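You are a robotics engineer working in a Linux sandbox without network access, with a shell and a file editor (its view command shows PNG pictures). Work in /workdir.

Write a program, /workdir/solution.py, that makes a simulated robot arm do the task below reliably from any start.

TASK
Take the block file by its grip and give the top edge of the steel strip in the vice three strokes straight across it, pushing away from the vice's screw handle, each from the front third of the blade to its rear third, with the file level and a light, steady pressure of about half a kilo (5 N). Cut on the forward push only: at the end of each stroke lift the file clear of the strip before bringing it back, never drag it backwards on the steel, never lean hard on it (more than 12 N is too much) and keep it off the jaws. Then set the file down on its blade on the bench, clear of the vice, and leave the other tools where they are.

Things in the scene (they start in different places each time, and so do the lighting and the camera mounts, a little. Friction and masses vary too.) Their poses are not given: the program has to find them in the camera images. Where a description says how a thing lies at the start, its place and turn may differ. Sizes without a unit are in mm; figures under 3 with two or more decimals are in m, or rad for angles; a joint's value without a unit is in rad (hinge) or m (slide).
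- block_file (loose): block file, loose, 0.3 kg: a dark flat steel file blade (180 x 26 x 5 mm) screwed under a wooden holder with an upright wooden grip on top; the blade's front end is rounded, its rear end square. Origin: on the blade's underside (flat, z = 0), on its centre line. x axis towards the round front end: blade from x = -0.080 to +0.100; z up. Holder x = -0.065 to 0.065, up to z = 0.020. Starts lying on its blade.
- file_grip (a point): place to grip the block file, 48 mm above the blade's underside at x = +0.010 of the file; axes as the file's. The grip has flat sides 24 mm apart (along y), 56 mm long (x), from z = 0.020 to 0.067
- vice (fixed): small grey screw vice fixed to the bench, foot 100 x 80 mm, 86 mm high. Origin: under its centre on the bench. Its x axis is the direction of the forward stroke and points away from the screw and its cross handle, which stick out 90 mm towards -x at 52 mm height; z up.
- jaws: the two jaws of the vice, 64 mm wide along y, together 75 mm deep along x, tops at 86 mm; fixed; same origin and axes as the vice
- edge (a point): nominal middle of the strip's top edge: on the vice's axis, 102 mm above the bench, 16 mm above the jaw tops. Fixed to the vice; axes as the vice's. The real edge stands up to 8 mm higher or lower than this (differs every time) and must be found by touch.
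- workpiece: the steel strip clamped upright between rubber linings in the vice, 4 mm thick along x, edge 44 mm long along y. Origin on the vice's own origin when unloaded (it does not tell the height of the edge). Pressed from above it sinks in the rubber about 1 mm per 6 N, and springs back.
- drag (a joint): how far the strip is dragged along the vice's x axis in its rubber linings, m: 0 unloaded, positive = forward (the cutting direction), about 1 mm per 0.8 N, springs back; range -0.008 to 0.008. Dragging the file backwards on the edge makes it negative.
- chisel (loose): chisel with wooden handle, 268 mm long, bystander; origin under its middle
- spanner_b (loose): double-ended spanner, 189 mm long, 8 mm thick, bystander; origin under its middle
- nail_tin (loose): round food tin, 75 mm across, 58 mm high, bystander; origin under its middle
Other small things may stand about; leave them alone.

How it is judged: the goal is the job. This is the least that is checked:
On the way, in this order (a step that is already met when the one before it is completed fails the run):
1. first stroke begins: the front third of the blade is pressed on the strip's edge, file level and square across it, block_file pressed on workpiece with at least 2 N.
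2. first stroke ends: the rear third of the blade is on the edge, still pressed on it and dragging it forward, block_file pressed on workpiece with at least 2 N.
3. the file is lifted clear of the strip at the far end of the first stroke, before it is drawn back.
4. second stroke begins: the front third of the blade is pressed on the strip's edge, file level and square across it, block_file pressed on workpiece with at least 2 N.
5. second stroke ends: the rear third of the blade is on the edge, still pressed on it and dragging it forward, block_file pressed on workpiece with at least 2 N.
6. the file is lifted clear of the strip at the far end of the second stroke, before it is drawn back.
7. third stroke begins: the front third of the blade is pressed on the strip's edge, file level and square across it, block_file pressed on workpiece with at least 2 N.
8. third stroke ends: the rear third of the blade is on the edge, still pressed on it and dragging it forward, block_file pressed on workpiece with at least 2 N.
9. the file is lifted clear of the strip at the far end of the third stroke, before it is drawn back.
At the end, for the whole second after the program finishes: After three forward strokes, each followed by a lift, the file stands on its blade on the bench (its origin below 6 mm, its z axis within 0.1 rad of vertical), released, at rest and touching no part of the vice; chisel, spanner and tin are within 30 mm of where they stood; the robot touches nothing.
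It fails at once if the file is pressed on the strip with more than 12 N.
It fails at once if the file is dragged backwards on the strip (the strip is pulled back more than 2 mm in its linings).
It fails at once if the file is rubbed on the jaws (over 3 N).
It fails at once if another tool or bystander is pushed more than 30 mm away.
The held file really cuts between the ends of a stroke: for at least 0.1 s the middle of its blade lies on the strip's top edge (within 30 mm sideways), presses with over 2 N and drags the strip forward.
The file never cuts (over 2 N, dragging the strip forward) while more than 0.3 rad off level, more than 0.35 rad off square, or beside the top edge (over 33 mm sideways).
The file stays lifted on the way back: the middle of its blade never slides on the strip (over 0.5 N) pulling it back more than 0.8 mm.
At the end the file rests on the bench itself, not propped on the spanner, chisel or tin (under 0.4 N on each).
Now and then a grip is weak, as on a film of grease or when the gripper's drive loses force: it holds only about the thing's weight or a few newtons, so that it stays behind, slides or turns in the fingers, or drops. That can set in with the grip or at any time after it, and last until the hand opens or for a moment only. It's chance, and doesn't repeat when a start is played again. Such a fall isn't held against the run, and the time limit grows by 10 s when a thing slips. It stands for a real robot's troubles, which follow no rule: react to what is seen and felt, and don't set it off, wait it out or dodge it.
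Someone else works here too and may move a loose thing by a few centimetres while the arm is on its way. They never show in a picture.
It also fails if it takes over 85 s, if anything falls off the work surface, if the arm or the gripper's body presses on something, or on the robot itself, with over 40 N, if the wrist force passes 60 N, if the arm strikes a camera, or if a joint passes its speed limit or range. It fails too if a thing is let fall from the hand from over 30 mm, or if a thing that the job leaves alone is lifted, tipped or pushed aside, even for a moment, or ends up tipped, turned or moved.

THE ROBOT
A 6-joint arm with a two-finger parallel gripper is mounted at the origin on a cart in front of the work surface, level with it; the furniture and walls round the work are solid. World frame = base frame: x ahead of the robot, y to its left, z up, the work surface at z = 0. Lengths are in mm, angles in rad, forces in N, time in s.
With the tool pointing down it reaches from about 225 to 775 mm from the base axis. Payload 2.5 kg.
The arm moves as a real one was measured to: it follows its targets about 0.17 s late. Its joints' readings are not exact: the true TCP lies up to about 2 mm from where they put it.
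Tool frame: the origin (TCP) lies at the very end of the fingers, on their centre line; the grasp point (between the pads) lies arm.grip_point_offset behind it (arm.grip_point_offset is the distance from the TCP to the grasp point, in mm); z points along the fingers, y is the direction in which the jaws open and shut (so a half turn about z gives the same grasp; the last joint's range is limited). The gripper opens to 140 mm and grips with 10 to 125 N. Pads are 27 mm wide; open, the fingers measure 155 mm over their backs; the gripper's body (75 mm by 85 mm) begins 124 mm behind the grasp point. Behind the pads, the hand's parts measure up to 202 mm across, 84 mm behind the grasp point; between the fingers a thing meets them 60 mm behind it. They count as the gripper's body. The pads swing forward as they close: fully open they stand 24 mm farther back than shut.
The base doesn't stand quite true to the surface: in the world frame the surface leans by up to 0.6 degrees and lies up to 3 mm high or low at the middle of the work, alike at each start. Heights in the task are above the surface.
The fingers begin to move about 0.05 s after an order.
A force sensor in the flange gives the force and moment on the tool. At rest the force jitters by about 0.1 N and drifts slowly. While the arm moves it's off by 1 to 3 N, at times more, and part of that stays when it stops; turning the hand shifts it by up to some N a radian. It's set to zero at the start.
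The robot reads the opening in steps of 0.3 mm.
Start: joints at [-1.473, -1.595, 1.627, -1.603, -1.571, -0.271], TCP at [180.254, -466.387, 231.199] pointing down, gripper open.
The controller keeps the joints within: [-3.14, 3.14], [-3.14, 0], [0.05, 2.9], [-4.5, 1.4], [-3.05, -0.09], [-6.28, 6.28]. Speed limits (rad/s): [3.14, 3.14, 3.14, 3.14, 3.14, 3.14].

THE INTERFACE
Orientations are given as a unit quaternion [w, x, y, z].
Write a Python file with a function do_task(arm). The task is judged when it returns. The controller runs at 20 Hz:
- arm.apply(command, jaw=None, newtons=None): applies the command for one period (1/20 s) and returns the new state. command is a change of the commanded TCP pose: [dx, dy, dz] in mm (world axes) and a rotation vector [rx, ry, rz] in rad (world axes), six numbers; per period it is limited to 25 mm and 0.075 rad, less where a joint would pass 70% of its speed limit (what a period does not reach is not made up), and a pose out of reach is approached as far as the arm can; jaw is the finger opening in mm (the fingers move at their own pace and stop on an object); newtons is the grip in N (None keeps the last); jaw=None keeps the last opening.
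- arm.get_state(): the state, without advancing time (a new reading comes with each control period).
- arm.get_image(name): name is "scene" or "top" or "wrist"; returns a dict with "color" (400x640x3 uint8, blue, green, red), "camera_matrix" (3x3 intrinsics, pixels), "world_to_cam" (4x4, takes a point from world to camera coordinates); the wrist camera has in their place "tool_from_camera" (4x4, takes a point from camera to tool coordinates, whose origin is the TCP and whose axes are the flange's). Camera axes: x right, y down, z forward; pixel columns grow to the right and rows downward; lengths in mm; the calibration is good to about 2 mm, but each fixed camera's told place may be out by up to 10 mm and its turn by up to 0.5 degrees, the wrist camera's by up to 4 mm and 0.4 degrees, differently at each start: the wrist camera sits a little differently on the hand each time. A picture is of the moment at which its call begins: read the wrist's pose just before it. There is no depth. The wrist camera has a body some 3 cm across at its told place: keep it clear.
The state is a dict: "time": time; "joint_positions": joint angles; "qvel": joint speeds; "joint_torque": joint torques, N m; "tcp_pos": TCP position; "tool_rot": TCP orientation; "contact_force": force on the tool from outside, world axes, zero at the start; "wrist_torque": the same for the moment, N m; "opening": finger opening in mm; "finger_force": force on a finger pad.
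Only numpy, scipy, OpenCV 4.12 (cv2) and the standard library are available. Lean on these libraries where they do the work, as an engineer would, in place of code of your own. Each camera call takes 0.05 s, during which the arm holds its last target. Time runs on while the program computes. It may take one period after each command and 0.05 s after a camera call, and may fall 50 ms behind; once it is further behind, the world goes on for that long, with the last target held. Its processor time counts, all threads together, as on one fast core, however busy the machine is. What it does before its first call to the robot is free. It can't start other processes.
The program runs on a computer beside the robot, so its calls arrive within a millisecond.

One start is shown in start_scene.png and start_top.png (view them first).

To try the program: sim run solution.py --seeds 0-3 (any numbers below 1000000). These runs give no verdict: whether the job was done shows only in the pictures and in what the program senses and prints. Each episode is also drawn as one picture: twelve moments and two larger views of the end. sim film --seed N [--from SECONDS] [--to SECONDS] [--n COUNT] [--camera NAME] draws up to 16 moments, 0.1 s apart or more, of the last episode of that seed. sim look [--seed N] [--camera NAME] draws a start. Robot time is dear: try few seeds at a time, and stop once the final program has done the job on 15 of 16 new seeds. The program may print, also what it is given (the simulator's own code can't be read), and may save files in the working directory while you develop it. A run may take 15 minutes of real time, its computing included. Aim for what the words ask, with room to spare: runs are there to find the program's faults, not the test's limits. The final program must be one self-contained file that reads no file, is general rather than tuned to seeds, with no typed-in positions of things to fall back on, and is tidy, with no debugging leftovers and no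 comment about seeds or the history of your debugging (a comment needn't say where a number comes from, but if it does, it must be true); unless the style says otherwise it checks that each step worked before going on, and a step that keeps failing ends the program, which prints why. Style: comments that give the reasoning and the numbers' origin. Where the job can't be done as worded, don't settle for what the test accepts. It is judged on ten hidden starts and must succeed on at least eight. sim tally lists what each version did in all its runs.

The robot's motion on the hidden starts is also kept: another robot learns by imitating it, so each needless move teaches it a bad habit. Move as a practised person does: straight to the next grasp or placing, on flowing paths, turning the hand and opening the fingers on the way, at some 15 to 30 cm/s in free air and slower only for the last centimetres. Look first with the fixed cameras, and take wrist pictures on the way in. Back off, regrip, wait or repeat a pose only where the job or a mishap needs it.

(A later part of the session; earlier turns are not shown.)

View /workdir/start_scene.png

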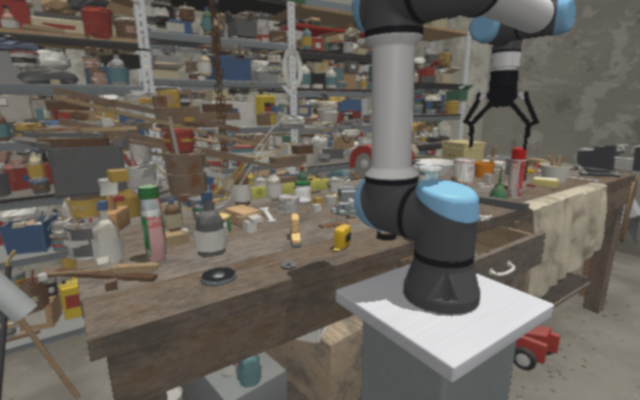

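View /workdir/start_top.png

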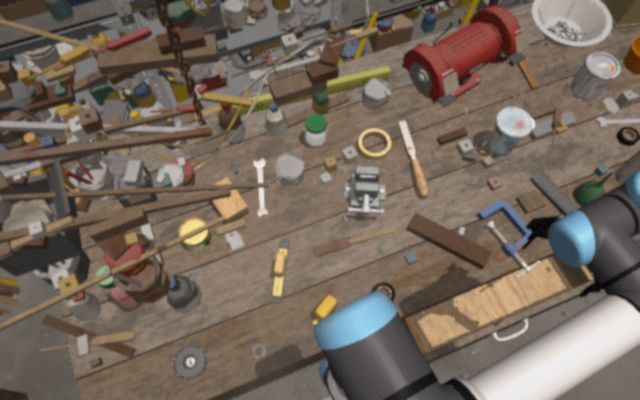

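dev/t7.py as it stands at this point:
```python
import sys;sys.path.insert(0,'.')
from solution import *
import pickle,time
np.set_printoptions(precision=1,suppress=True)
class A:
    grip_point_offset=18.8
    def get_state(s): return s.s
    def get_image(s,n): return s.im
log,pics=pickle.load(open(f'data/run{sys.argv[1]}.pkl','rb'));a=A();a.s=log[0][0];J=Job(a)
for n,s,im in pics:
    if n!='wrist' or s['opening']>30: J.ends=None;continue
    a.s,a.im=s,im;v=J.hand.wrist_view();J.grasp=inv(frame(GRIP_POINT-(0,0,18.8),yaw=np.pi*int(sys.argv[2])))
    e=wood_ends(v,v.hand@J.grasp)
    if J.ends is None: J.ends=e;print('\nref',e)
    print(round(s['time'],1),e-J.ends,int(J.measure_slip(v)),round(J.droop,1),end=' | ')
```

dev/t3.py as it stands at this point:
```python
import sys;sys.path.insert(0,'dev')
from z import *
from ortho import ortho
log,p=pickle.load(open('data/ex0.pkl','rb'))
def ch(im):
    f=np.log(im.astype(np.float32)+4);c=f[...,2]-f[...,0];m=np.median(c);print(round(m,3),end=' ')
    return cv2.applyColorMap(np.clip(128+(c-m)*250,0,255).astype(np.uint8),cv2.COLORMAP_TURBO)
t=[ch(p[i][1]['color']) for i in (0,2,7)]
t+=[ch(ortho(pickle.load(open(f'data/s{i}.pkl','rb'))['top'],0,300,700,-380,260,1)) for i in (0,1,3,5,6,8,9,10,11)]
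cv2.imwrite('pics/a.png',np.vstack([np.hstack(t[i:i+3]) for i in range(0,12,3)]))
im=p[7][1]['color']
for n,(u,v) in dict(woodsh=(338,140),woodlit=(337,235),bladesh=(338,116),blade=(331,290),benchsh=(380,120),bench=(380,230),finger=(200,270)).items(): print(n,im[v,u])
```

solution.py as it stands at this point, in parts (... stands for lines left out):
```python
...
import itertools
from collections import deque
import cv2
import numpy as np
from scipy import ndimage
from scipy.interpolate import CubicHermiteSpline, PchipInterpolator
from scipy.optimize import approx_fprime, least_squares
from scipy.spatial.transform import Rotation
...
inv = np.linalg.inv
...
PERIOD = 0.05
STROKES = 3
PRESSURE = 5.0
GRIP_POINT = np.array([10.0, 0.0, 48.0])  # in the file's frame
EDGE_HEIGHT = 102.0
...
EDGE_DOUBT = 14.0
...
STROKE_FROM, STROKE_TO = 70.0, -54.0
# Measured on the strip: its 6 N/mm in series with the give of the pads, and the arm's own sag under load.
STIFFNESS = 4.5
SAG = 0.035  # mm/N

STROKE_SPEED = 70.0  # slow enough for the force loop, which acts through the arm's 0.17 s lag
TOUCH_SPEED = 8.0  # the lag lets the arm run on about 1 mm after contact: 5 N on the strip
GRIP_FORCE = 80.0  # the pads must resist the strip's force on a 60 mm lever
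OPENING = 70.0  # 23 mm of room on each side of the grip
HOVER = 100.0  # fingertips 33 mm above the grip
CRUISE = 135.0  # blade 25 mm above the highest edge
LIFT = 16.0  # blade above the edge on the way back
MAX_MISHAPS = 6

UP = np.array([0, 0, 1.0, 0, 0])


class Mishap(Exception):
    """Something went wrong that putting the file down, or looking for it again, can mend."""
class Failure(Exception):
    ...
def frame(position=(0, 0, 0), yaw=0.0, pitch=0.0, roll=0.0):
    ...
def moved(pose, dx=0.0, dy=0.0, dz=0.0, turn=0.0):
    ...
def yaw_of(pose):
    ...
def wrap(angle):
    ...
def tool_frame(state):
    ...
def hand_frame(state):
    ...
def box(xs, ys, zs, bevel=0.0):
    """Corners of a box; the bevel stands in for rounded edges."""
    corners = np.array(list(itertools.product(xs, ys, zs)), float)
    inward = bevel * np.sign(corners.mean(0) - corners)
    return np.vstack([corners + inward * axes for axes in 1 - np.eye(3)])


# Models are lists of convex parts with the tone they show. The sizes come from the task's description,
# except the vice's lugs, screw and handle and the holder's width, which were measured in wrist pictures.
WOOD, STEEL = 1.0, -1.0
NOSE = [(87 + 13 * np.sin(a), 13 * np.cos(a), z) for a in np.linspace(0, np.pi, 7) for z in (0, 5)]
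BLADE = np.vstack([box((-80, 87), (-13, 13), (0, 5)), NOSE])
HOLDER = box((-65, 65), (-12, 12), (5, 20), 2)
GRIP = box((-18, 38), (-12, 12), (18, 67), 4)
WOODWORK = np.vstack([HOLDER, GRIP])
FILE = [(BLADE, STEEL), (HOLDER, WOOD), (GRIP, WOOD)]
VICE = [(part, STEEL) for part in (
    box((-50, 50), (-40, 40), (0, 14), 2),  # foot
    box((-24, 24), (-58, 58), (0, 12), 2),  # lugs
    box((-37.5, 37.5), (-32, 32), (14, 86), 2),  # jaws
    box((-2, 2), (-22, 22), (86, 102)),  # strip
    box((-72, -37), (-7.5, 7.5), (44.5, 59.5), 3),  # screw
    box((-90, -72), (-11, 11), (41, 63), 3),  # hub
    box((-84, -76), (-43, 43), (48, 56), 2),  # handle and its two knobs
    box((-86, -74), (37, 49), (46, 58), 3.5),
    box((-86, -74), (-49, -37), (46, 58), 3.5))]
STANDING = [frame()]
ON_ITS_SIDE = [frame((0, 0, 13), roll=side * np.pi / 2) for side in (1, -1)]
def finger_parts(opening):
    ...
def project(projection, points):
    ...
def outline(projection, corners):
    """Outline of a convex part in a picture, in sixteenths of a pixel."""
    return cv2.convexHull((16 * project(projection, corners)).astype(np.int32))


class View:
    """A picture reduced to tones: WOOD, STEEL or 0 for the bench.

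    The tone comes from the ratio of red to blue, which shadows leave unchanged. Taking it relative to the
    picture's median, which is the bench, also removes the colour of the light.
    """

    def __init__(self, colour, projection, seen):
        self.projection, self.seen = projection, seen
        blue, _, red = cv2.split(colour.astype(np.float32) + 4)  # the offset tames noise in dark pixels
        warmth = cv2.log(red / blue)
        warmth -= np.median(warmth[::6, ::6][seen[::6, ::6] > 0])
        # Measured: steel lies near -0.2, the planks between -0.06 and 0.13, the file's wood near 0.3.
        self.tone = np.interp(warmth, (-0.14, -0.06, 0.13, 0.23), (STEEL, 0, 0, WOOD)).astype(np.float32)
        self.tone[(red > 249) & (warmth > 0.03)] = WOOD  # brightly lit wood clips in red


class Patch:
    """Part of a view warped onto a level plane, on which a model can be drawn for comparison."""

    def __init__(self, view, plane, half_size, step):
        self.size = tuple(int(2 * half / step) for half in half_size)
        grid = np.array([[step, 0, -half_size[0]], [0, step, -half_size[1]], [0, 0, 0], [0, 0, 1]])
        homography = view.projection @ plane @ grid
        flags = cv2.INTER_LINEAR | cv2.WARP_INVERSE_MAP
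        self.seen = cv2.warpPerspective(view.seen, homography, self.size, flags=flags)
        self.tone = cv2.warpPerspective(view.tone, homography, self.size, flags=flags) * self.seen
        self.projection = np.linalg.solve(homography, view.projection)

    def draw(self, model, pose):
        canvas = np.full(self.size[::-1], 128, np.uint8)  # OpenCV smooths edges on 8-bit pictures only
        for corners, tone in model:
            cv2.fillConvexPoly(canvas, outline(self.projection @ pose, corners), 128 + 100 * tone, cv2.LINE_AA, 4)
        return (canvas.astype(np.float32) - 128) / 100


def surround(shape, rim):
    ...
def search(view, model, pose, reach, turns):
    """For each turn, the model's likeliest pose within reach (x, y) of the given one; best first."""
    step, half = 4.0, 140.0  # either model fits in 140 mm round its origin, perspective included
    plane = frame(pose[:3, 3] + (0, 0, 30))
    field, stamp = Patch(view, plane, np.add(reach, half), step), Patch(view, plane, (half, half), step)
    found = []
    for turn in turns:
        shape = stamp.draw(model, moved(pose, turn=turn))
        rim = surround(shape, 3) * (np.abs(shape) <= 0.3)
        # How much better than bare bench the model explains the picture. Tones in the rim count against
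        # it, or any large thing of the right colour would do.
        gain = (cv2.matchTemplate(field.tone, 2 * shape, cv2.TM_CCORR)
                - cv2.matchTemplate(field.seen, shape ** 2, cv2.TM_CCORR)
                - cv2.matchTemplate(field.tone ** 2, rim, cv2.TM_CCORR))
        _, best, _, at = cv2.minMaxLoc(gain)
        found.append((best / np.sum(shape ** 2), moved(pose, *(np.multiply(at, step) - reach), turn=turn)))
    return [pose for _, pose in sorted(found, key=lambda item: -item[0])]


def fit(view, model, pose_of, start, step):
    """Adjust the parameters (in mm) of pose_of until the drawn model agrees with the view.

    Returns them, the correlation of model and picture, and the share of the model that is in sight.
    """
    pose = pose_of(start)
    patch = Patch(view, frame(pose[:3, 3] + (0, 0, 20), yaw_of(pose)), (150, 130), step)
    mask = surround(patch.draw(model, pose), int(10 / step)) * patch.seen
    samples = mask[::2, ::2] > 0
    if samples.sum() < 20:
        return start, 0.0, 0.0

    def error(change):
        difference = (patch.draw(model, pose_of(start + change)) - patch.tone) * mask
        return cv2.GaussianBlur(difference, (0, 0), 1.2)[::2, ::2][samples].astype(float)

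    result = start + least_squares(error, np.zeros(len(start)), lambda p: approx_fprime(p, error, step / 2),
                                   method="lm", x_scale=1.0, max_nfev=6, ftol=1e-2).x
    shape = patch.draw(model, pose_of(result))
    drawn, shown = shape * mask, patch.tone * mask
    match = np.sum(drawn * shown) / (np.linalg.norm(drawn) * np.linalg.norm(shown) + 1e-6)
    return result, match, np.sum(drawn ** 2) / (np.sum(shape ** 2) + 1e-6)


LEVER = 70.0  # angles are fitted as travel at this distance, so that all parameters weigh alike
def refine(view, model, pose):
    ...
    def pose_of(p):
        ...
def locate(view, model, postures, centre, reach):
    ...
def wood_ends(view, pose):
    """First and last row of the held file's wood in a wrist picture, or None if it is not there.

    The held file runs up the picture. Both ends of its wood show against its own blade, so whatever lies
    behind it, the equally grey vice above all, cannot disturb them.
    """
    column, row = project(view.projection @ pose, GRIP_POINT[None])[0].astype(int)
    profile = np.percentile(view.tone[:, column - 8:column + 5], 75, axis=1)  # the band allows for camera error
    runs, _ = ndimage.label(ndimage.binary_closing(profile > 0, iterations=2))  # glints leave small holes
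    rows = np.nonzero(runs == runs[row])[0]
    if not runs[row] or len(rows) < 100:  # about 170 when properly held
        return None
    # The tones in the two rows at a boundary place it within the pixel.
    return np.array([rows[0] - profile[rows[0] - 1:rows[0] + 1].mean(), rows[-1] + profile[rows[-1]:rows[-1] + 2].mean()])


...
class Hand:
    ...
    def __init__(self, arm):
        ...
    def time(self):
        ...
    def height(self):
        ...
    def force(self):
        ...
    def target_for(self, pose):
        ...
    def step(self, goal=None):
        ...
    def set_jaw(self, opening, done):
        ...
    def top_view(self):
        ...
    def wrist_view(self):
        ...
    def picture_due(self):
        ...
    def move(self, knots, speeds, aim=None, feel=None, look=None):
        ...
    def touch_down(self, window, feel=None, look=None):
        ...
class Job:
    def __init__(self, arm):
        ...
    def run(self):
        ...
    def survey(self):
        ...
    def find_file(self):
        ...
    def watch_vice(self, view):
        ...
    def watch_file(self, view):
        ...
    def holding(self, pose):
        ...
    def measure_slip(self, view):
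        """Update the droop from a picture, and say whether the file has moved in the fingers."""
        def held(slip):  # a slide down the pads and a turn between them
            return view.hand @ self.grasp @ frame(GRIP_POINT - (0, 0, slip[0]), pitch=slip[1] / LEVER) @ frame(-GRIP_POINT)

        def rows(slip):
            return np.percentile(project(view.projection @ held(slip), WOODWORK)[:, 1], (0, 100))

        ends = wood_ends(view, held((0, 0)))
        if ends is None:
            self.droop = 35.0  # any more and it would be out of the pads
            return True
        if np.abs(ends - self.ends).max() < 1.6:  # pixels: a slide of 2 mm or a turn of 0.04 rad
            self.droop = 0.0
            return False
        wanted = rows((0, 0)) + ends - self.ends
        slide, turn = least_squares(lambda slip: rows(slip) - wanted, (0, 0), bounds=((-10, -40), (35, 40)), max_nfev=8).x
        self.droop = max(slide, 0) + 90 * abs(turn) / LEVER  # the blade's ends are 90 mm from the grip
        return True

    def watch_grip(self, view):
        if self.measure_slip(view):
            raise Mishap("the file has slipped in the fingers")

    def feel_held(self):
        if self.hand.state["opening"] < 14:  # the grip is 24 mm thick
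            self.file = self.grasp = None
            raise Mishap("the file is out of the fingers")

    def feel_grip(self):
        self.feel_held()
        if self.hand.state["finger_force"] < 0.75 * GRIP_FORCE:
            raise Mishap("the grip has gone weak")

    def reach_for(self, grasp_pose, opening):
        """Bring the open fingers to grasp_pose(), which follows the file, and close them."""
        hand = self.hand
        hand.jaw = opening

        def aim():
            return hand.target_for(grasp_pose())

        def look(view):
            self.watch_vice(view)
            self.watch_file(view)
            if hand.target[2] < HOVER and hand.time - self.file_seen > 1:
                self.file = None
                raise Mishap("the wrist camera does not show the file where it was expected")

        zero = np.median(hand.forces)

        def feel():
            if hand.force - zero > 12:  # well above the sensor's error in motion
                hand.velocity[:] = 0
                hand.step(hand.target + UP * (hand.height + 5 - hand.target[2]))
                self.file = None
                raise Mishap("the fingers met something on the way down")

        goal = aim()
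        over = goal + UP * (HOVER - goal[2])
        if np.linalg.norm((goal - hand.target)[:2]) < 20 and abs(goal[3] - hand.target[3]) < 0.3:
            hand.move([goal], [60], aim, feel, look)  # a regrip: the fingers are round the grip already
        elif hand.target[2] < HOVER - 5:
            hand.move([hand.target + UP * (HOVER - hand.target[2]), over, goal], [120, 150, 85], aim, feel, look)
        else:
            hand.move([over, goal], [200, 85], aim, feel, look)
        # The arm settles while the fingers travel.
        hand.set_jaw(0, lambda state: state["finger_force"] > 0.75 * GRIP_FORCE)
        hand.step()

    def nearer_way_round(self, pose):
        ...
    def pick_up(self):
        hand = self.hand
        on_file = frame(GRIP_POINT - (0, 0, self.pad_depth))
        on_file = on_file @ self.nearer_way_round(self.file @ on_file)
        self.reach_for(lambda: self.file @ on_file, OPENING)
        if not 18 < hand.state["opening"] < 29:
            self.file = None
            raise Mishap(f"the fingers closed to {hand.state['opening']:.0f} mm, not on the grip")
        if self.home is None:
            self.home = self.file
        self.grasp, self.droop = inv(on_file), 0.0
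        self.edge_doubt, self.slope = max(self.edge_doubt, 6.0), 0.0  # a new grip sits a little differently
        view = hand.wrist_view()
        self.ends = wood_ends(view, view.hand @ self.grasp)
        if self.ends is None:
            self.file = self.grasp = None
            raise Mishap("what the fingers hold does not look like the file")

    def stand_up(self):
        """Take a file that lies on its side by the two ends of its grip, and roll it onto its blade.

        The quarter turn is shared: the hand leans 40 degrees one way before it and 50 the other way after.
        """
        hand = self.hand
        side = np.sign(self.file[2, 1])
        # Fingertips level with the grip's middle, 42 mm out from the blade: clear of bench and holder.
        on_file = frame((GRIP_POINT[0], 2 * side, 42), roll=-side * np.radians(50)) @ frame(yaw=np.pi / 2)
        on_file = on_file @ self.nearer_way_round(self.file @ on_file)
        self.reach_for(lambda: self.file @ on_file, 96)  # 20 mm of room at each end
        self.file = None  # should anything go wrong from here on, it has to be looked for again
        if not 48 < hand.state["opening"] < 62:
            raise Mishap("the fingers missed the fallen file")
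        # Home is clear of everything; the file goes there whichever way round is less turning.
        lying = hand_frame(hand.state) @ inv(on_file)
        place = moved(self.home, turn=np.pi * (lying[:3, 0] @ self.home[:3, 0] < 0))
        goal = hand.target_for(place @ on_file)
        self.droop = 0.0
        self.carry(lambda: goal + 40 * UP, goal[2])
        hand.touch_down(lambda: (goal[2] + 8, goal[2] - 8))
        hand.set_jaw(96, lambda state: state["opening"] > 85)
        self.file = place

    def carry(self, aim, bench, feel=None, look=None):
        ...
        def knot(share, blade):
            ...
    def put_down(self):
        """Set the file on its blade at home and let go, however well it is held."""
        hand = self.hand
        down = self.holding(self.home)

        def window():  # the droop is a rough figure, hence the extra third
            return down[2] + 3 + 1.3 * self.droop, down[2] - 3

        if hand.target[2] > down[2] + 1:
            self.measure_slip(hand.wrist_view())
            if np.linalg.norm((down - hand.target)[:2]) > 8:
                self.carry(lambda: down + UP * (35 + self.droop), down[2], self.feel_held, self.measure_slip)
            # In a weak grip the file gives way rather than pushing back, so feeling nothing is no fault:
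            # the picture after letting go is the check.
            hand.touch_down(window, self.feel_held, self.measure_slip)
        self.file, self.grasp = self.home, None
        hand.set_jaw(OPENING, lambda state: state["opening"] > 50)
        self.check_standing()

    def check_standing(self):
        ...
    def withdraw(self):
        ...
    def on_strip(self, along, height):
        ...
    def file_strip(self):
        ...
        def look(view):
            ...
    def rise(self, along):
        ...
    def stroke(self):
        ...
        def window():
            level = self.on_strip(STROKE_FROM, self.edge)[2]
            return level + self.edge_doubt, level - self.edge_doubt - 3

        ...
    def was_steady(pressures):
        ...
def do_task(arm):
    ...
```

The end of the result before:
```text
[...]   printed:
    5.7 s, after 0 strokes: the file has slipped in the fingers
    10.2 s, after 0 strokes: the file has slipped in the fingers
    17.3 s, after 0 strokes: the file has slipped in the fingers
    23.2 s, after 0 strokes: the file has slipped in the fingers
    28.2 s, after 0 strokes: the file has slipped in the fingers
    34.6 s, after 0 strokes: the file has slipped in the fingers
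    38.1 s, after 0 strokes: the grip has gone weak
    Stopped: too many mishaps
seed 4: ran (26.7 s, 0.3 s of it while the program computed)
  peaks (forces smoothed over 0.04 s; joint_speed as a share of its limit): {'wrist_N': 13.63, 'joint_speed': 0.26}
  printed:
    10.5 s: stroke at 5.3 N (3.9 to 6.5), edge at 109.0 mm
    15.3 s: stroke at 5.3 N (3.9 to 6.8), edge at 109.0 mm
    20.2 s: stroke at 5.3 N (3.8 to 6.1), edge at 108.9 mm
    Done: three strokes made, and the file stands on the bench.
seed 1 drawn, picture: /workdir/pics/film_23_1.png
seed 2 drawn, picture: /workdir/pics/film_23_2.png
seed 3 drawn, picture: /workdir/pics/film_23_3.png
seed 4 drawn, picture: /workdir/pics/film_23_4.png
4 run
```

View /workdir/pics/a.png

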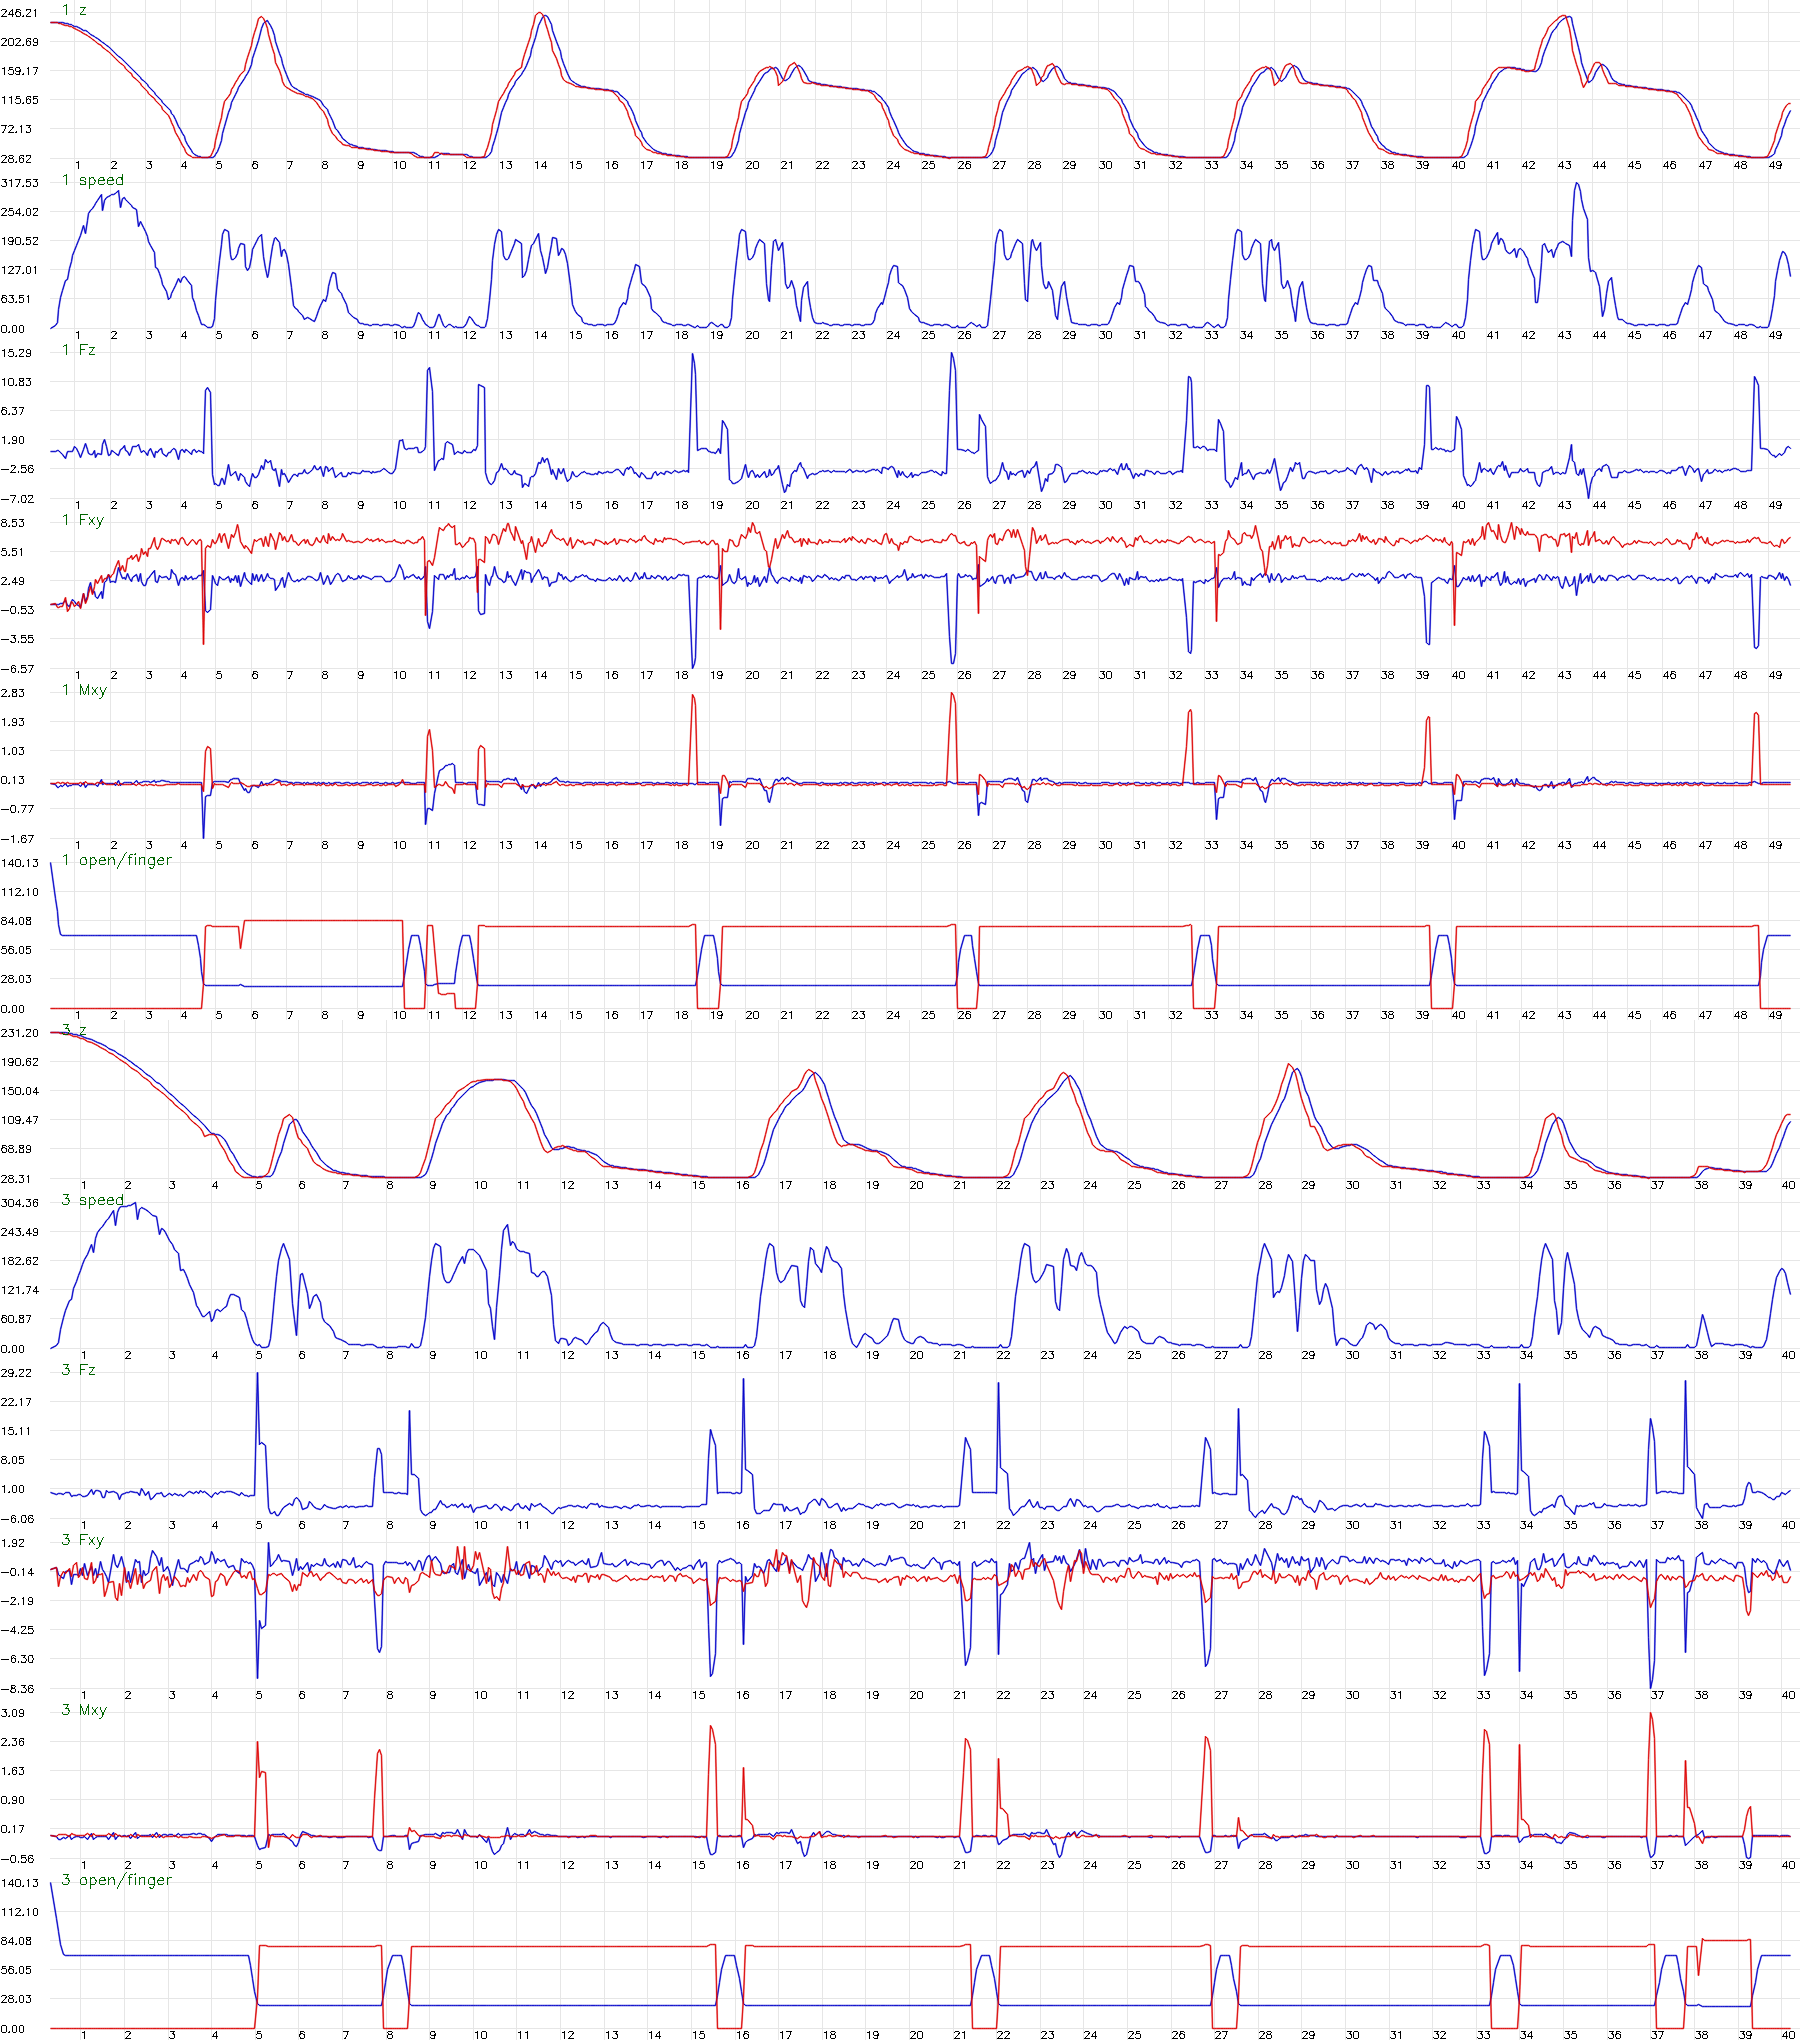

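```bash
cd /workdir; python3 dev/t7.py 1 0 | head -8; python3 dev/t7.py 3 0 | head -6
cat > dev/t8.py <<'E'
import sys;sys.path.insert(0,'.')
from solution import *
import pickle
class A:
    grip_point_offset=18.8
    def get_state(s): return s.s
    def get_image(s,n): return s.im
out=[]
for arg in sys.argv[1:]:
  sd,t=arg.split(':');log,pics=pickle.load(open(f'data/run{sd}.pkl','rb'));a=A();a.s=log[0][0];J=Job(a)
  n,a.s,a.im=min(pics,key=lambda p:abs(p[1]['time']-float(t)));v=J.hand.wrist_view();im=a.im['color']
  print(arg,a.s['time'],im[[135,170,200,250,290,315],337].tolist())
  f=np.log(im.astype(np.float32)+4);c=f[...,2]-f[...,0];m=np.median(c[v.seen>0]);print(m)
  w=cv2.applyColorMap(np.clip(128+(c-m)*250,0,255).astype(np.uint8),cv2.COLORMAP_TURBO)
  t=cv2.cvtColor((v.tone*120+128).astype(np.uint8),cv2.COLOR_GRAY2BGR)
  out.append(cv2.resize(np.vstack([x[80:350,280:400] for x in(im,w,t)]),None,fx=2,fy=2))
cv2.imwrite('pics/b.png',np.hstack(out))
E
python3 dev/t8.py 1:12.6 1:13.6 1:14.5 1:15.5 3:5.2 3:5.7 3:10.2 3:12
```

View /workdir/pics/b.png

```text

ref [152.2 323. ]
5.2 [0. 0.] 0 0.0 | 6.2 [ 40.3 -20.5] 1 67.9 | 7.0 [ 40.3 -20.5] 1 67.9 | 7.7 [-1.7 -6. ] 1 7.4 | 8.3 [-1.7 -6. ] 1 7.4 | 8.9 [-1.7 -6. ] 1 7.4 | 9.5 [-1.7 -6. ] 1 7.4 | 10.1 [-1.7 -6. ] 1 7.4 | 11.1 [0.5 0.5] 0 0.0 | 
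ref [152.5 323.5]
13.0 [0. 0.] 0 0.0 | 13.6 [42.  -0.5] 1 86.3 | 14.6 [ 42. -15.] 1 76.5 | 15.2 [42.  -0.5] 1 86.3 | 15.8 [42.  -0.5] 1 86.3 | 16.4 [ 0.  -0.5] 0 0.0 | 17.2 [ 0.  -0.5] 0 0.0 | 17.8 [ 0.  -0.5] 0 0.0 | 18.4 [ 0.  -0.5] 0 0.0 | 19.4 [0.2 0.1] 0 0.0 | 20.4 [43.   0.1] 1 86.4 | 20.9 [ 43. -15.] 1 77.5 | 21.6 [ 43. -15.] 1 77.5 | 22.2 [43.  0.] 1 86.4 | 22.9 [43.  0.] 1 86.4 | 23.4 [0.3 0. ] 0 0.0 | 24.2 [0.3 0. ] 0 0.0 | 24.8 [0.2 0.1] 0 0.0 | 25.4 [0.2 0.1] 0 0.0 | 
ref [152.8 324. ]
27.2 [0. 0.] 0 0.0 | 27.8 [-0.  -0.4] 0 0.0 | 28.6 [ 42.7 -15.5] 1 76.6 | 29.2 [42.7 -6.5] 1 84.9 | 29.9 [42.7 -0.4] 1 86.4 | 30.4 [ 0.  -0.4] 0 0.0 | 31.2 [-0.1 -0.4] 0 0.0 | 31.8 [-0.  -0.4] 0 0.0 | 32.4 [-0.  -0.4] 0 0.0 | 33.5 [-0.  -0.4] 0 0.0 | 34.5 [42.7 -7.5] 1 84.4 | 35.0 [ 42.7 -15.5] 1 76.6 | 35.7 [ 42.7 -15.5] 1 76.6 | 36.3 [42.7 -0.5] 1 86.3 | 36.9 [ 0.  -0.5] 0 0.0 | 37.6 [ 0.  -0.5] 0 0.0 | 38.2 [-0.  -0.4] 0 0.0 | 38.9 [-0.  -0.4] 0 0.0 | 
ref [152.7 323.6]

ref [162.7 308.4]
5.1 [0. 0.] 0 0.0 | 5.7 [2.8 0.1] 1 17.0 | 6.4 [0.8 0.1] 0 0.0 | 7.0 [-0.1  0.1] 0 0.0 | 7.6 [-0.1  0.1] 0 0.0 | 8.6 [ 1.8 -0.9] 1 13.8 | 9.6 [ 2.8 -0.9] 1 19.5 | 10.2 [-11.   14.6] 1 0.1 | 11.2 [ 2.8 -0.9] 1 19.4 | 12.0 [ 0.8 -0.9] 0 0.0 | 12.7 [ 0.8 14.6] 1 4.2 | 13.3 [-0.2 -0.9] 0 0.0 | 13.9 [-0.2 -0.9] 0 0.0 | 14.5 [-0.1 -0.9] 0 0.0 | 15.1 [-0.1 -0.9] 0 0.0 | 16.3 [-0.1 -0.9] 0 0.0 | 17.3 [ 2.8 -0.9] 1 19.4 | 17.8 [ 3.8 15.1] 1 5.7 | 18.7 [ 0.8 -0.9] 0 0.0 | 19.3 [0.8 0.1] 0 0.0 | 19.9 [-0.2 -0.9] 0 0.0 | 20.5 [-0.1 -0.9] 0 0.0 | 21.1 [-0.1 -0.9] 0 0.0 | 22.1 [-0.1 -0.9] 0 0.0 | 23.1 [ 2.8 -0.9] 1 19.4 | 23.7 [ 3.8 15.1] 1 5.7 | 24.5 [0.8 0.1] 0 0.0 | 25.1 [-10.7  -0.9] 1 10.7 | 25.7 [-0.1 -0.9] 0 0.0 | 26.3 [-0.1 -0.9] 0 0.0 | 
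ref [163.5 307.5]
28.1 [0. 0.] 0 0.0 | 28.7 [1. 0.] 0 0.0 | 29.6 [0. 0.] 0 0.0 | 30.2 [0. 0.] 0 0.0 | 30.8 [-12.   0.] 1 10.5 | 31.4 [-12.   0.] 1 10.5 | 32.0 [-1.  0.] 0 0.0 | 32.6 [-0.9  0. ] 0 0.0 | 
ref [164.5 308.5]
1:12.6 13.0 [[142, 140, 143], [140, 227, 253], [101, 137, 175], [181, 237, 254], [103, 140, 177], [205, 249, 255]]
0.20252419
1:13.6 13.55 [[159, 155, 158], [144, 232, 254], [106, 142, 183], [188, 241, 254], [106, 145, 183], [213, 251, 255]]
0.20496988
1:14.5 14.55 [[151, 149, 153], [149, 236, 254], [107, 145, 188], [192, 244, 255], [110, 149, 188], [218, 252, 255]]
0.21455956
1:15.5 15.25 [[146, 144, 148], [145, 232, 254], [104, 142, 182], [187, 241, 254], [106, 145, 182], [212, 251, 255]]
0.2102952
3:5.2 5.1417 [[196, 184, 180], [74, 125, 155], [104, 132, 158], [112, 144, 172], [111, 143, 172], [235, 254, 255]]
0.1614232
3:5.7 5.6917 [[214, 200, 194], [69, 117, 146], [96, 123, 148], [105, 135, 161], [103, 134, 162], [227, 253, 255]]
0.15762901
3:10.2 10.1917 [[183, 172, 169], [66, 110, 137], [91, 119, 144], [98, 126, 151], [98, 126, 153], [219, 250, 255]]
0.15519285
3:12 12.0417 [[165, 154, 152], [69, 115, 142], [95, 123, 149], [101, 130, 156], [100, 129, 157], [222, 251, 255]]
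0.1603427
```

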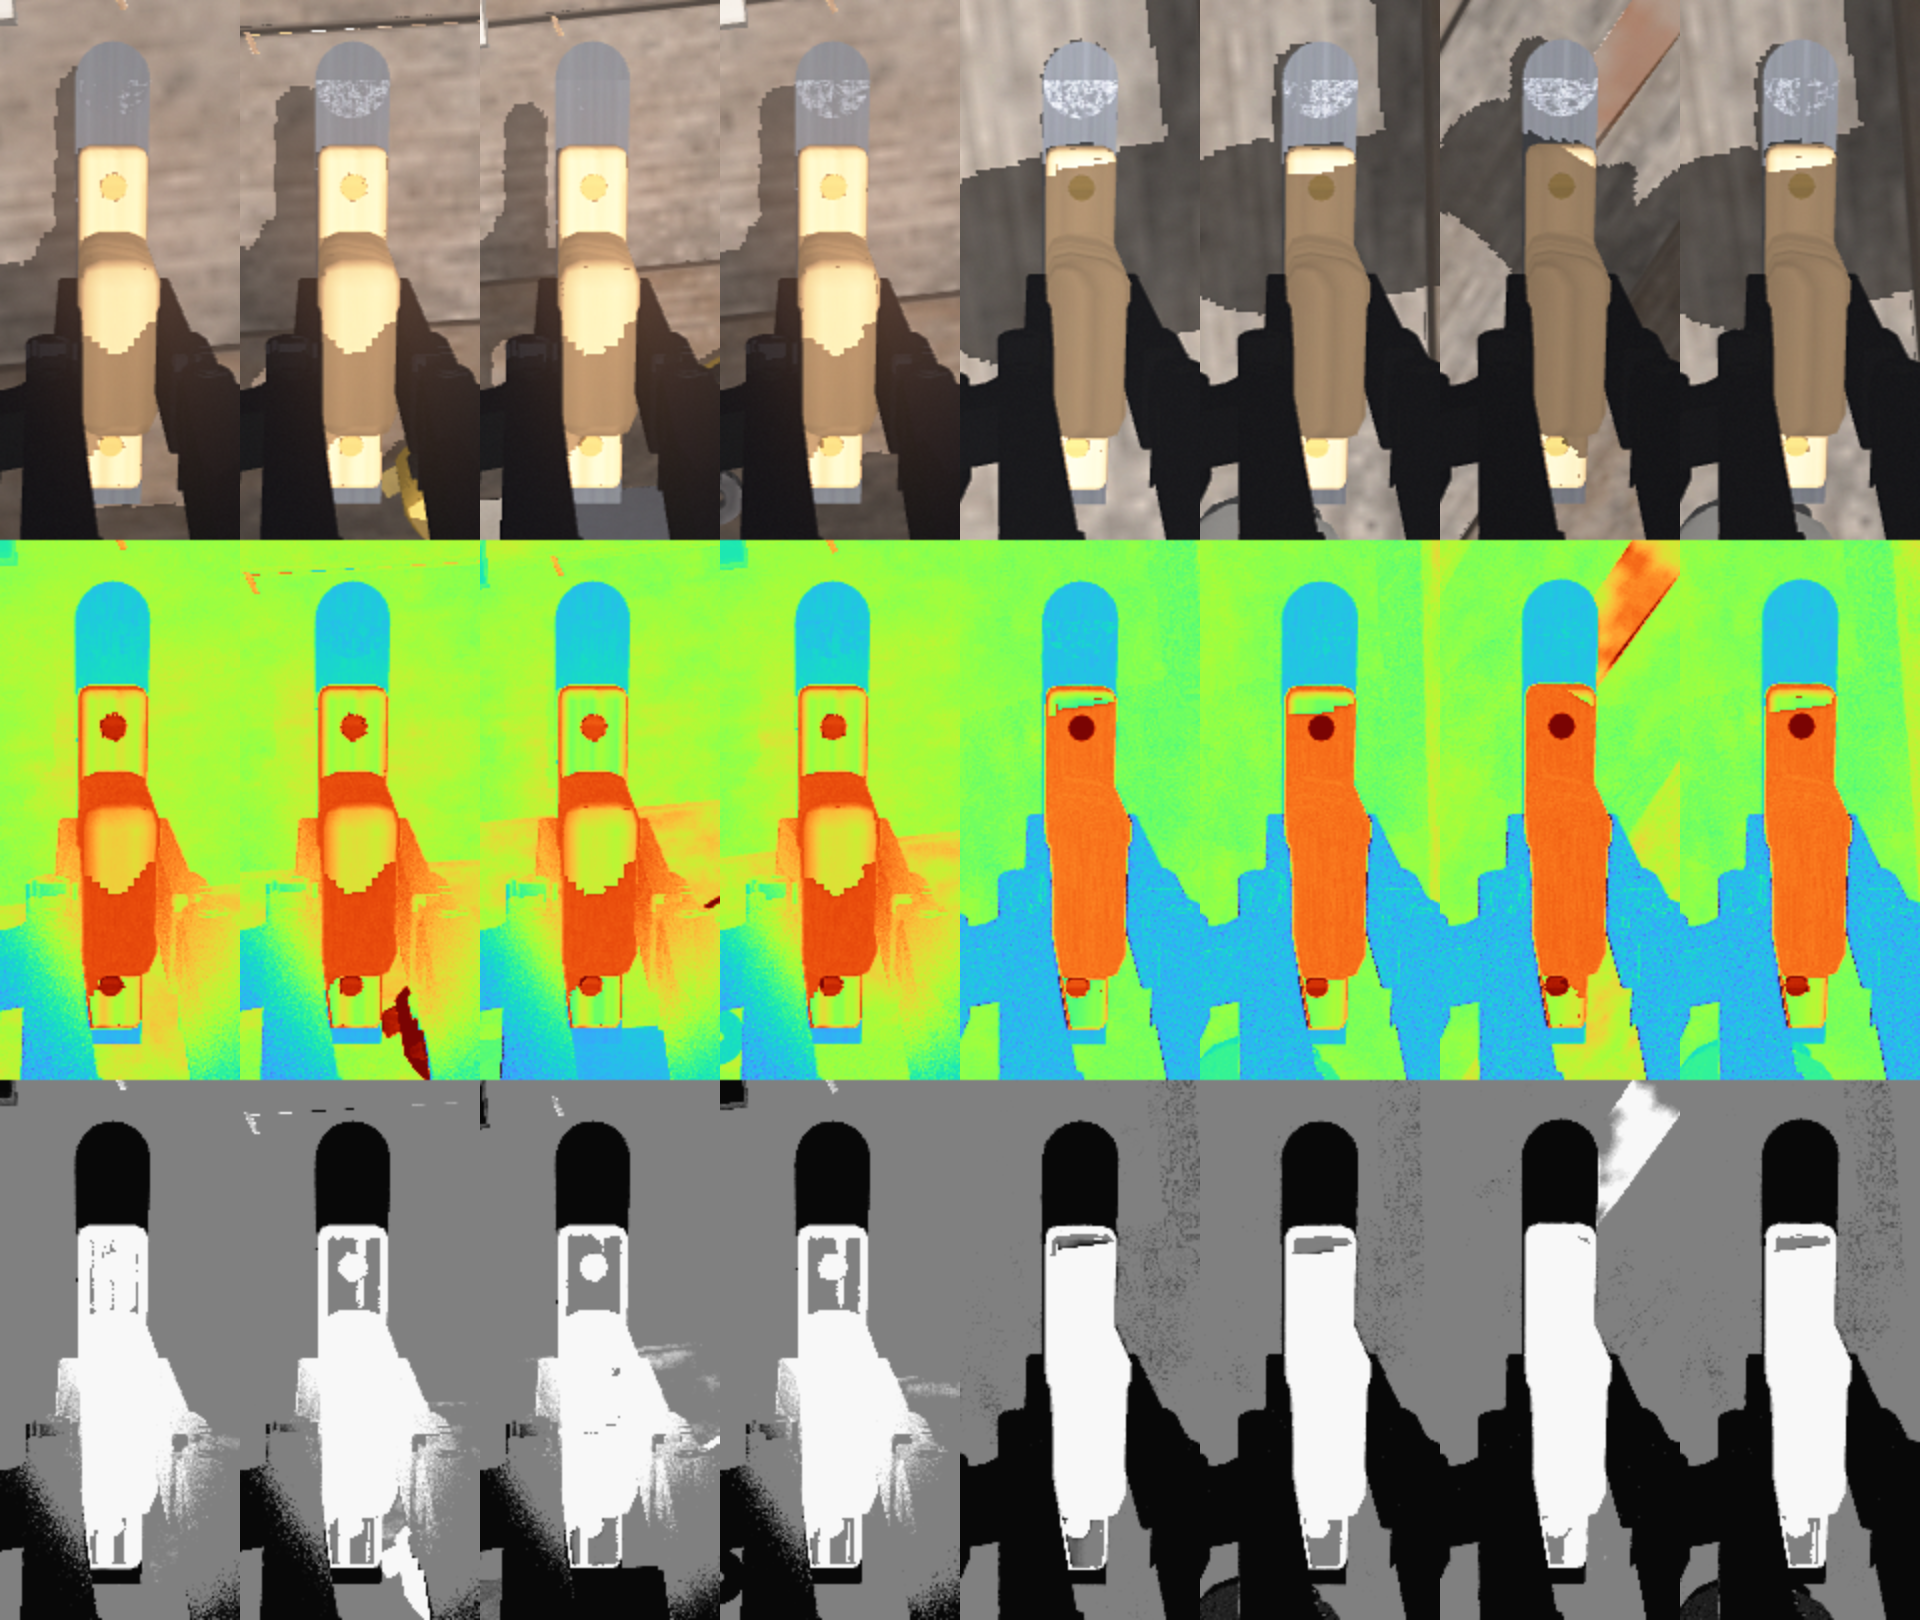

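```bash
cd /workdir; cat > dev/ed.py <<'E'
s=open('/workdir/solution.py').read()
def between(a,b,new):
    global s
    i=s.index(a);j=s.index(b,i);s=s[:i]+new+s[j:]
def rep(a,b,n=1):
    global s
    assert s.count(a)==n,(a,s.count(a));s=s.replace(a,b)
def save(): open('/workdir/solution.py','w').write(s)
E
python3 - <<'E'
import sys;sys.path.insert(0,'dev')
from ed import *
between("        self.tone = np.interp","\n\nclass Patch",'''        tone = np.interp(warmth, (-0.14, -0.06, 0.13, 0.23), (STEEL, 0, 0, WOOD)).astype(np.float32)
        # Bright light turns wood and bright steel alike almost white. Such pixels are taken for whichever
        # is being looked for; the file's dark blade does not get that bright.
        self.tones = {glare: np.where(red > 249, np.float32(glare), tone) for glare in (WOOD, STEEL)}
''')
rep('''on which a model can be drawn for comparison."""

    def __init__(self, view, plane, half_size, step):
''','''on which a model can be drawn for comparison."""

    def __init__(self, view, model, plane, half_size, step):
        self.model = model
''')
rep("cv2.warpPerspective(view.tone, homography, self.size, flags=flags) * self.seen","cv2.warpPerspective(view.tones[model[-1][1]], homography, self.size, flags=flags) * self.seen")
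rep("def draw(self, model, pose)","def draw(self, pose)")
rep("for corners, tone in model:","for corners, tone in self.model:")
rep("    field, stamp = Patch(view, plane, np.add(reach, half), step), Patch(view, plane, (half, half), step)\n","    field = Patch(view, model, plane, np.add(reach, half), step)\n    stamp = Patch(view, model, plane, (half, half), step)\n")
rep("draw(model, ","draw(",4)
rep("Patch(view, frame(","Patch(view, model, frame(")
rep("# Models are lists of convex parts with the tone they show. The sizes come from the task's description,\n# except","# Models are lists of convex parts with the tone they show, lowest first. The sizes come from the task,\n# except")
between("    profile = np.percentile","\n\n\n# ----",'''    band = view.tones[WOOD][:, column - 8:column + 5]  # wide enough for the camera's error, within the blade
    wood = np.clip(np.percentile(band, 75, axis=1), 0, 1)
    runs, _ = ndimage.label(ndimage.binary_closing(wood > 0.5, iterations=2))  # glints leave small holes
    rows = np.nonzero(runs == runs[row])[0]
    if not runs[row] or len(rows) < 100:  # about 170 when properly held
        return None
    # The share of wood in the two rows at a boundary places it within the pixel.
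    first, last = rows[0], rows[-1]
    return np.array([first - wood[first - 1:first + 1].sum(), last + wood[last:last + 2].sum()])''')
rep("self.droop = 35.0  # any more and it would be out of the pads","self.droop = MAX_DROOP")
rep("self.droop = max(slide, 0) + 90 * abs(turn) / LEVER  # the blade's ends are 90 mm from the grip","self.droop = min(max(slide, 0) + 90 * abs(turn) / LEVER, MAX_DROOP)  # the blade's ends are 90 mm out")
rep("MAX_MISHAPS = 6","MAX_DROOP = 35.0  # the pads overlap the grip by 38 mm, so a held file cannot slide much further\nMAX_MISHAPS = 6")
rep('''        if self.measure_slip(view):
            raise''','''        before = self.droop
        if self.measure_slip(view) and before:  # a slip stays, a trick of the light passes
            raise''')
rep("self.droop = min(max(slide, 0) + 90 * abs(turn) / LEVER, MAX_DROOP)","self.droop = np.clip(max(slide, 0) + 90 * abs(turn) / LEVER, 1, MAX_DROOP)")
rep("return level + self.edge_doubt, level","return level + self.edge_doubt + self.droop, level")
rep('''def reach_for(self, grasp_pose, opening):
        """Bring the open fingers to grasp_pose(), which follows the file, and close them."""
        hand = self.hand
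        hand.jaw = opening
''','''def reach_for(self, grasp_pose, width):
        """Bring the open fingers to grasp_pose(), which follows the file, and close them on this width."""
        hand = self.hand
        hand.jaw = width + 2 * FINGER_ROOM
''')
rep('''        # The arm settles while the fingers travel.
''','''        # The arm settles while the fingers travel. They slow down for the last few mm, so as not to knock it.
        for room in (10, 10, 10, 7, 4, 1):
            hand.jaw = width + room
            hand.step()
''')
rep("OPENING = 70.0  # 23 mm of room on each side of the grip","GRIP_WIDTH, GRIP_LENGTH = 24.0, 56.0\nFINGER_ROOM = 22.0  # between each open finger and the grip")
rep("on_file, OPENING)","on_file, GRIP_WIDTH)")
rep("on_file, 96)  # 20 mm of room at each end","on_file, GRIP_LENGTH)")
rep('if not 18 < hand.state["opening"] < 29:','if abs(hand.state["opening"] - GRIP_WIDTH) > 6:')
rep('if not 48 < hand.state["opening"] < 62:','if abs(hand.state["opening"] - GRIP_LENGTH) > 7:')
rep('hand.set_jaw(96, lambda state: state["opening"] > 85)','hand.set_jaw(GRIP_LENGTH + 2 * FINGER_ROOM, lambda state: state["opening"] > GRIP_LENGTH + FINGER_ROOM)')
rep('hand.set_jaw(OPENING, lambda state: state["opening"] > 50)','hand.set_jaw(GRIP_WIDTH + 2 * FINGER_ROOM, lambda state: state["opening"] > GRIP_WIDTH + FINGER_ROOM)')
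rep('["opening"] < 14:  # the grip is 24 mm thick','["opening"] < GRIP_WIDTH - 10:')
save()
E
cat > dev/t9.py <<'E'
import sys;sys.path.insert(0,'.')
from solution import *
import pickle,glob
np.set_printoptions(precision=1,suppress=True)
class A:
    grip_point_offset=18.8
    def get_state(s): return s.s
    def get_image(s,n): return s.im
for sd in sys.argv[1:]:
  log,pics=pickle.load(open(f'data/run{sd}.pkl','rb'));a=A();a.s=log[0][0];J=Job(a);E=[]
  for n,s,im in pics:
    if n!='wrist' or s['opening']>30: continue
    a.s,a.im=s,im;v=J.hand.wrist_view();e=wood_ends(v,v.hand@inv(frame(GRIP_POINT-(0,0,18.8))));E.append(e if e is not None else (0,0))
  E=np.array(E);m=np.median(E,0);d=np.abs(E-m).max(1);print(sd,len(E),m,np.sort(d)[-10:])
E
python3 dev/t9.py 0 1 2 3 4 9
cat > dev/t10.py <<'E'
import sys;sys.path.insert(0,'.')
from solution import *
import pickle
for i in range(12):
    im=pickle.load(open(f'data/s{i}.pkl','rb'))['top'];v=View(im['color'],im['camera_matrix']@im['world_to_cam'][:3],np.ones((400,640),np.float32))
    r=[]
    for m in (FILE,VICE):
        T=locate(v,m,STANDING,(500,0),(260,440));r+=[T[:2,3].round(),round(np.degrees(yaw_of(T))),round(float(refine(v,m,T)[1]),2),round(float(refine(v,m,moved(T,turn=np.pi))[1]),2)]
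    g=search(v,FILE,frame((500,0,0)),(260,440),np.radians(np.arange(0,360,10)))[:5]
    print(i,*r,[(int(x[1,3]),round(float(refine(v,FILE,x)[1]),2)) for x in g])
E
python3 dev/t10.py
```

```text
0 45 [122. 300.] [0. 0. 0. 0. 0. 0. 0. 0. 1. 1.]
1 58 [152.  324.1] [0.2 0.6 0.9 6.1 6.1 6.1 6.1 6.1 6.1 6.1]
2 38 [152. 324.] [0. 0. 0. 0. 0. 0. 0. 0. 0. 0.]
3 44 [151. 324.] [0.1 0.2 0.2 0.2 1.  1.  1.  1.  1.  6. ]
4 34 [153. 322.] [0.  0.1 0.2 0.3 0.3 0.3 0.3 0.4 0.4 0.5]
9 13 [122.3 298. ] [0.  0.1 0.1 0.1 0.1 0.3 0.3 0.3 0.6 3. ]
0 [519. 112.] 74 0.96 0.84 [ 588. -206.] -28 0.99 0.88 [(112, 0.96), (112, 0.96), (112, 0.84), (112, 0.84), (-400, 0.71)]
1 [445. 117.] -7 0.96 0.88 [ 572. -122.] 4 0.98 0.91 [(116, 0.96), (116, 0.88), (120, 0.97), (120, 0.88), (-424, 0.62)]
2 [520.  43.] -21 0.96 0.89 [ 609. -104.] -25 0.98 0.9 [(44, 0.97), (44, 0.89), (44, 0.96), (44, 0.97), (-440, 0.65)]
3 [483. 152.] -97 0.95 0.85 [ 567. -223.] -8 0.97 0.89 [(152, 0.95), (148, 0.85), (148, 0.96), (148, 0.85), (152, 0.96)]
4 [499.  84.] -28 0.96 0.88 [601. -76.] -26 0.99 0.87 [(84, 0.96), (84, 0.88), (84, 0.97), (84, 0.88), (-408, 0.69)]
5 [407. 179.] -122 0.92 0.84 [583. -72.] -19 0.98 0.89 [(176, 0.93), (-376, 0.74), (176, 0.84), (-376, 0.74), (176, 0.93)]
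6 [430. 216.] -26 0.93 0.83 [ 616. -297.] -16 0.98 0.77 [(216, 0.92), (216, 0.93), (216, 0.83), (-400, 0.72), (216, 0.83)]
7 [472. 129.] 116 0.96 0.86 [611. -67.] -21 0.99 0.89 [(128, 0.96), (128, 0.96), (-408, 0.74), (128, 0.85), (128, 0.86)]
8 [492.  95.] -10 0.97 0.88 [ 573. -137.] -2 0.98 0.9 [(96, 0.97), (96, 0.88), (96, 0.97), (-412, 0.66), (-412, 0.64)]
9 [553. 120.] 114 0.96 0.86 [ 608. -323.] -2 0.99 0.82 [(120, 0.96), (120, 0.96), (120, 0.86), (120, 0.86), (-428, 0.69)]
10 [465.  72.] 27 0.96 0.86 [ 595. -213.] -24 0.99 0.88 [(72, 0.96), (72, 0.95), (72, 0.86), (72, 0.86), (-388, 0.71)]
11 [428. 170.] -30 0.95 0.81 [ 554. -184.] -27 0.97 0.88 [(168, 0.95), (168, 0.79), (168, 0.94), (-412, 0.71), (168, 0.8)]
```

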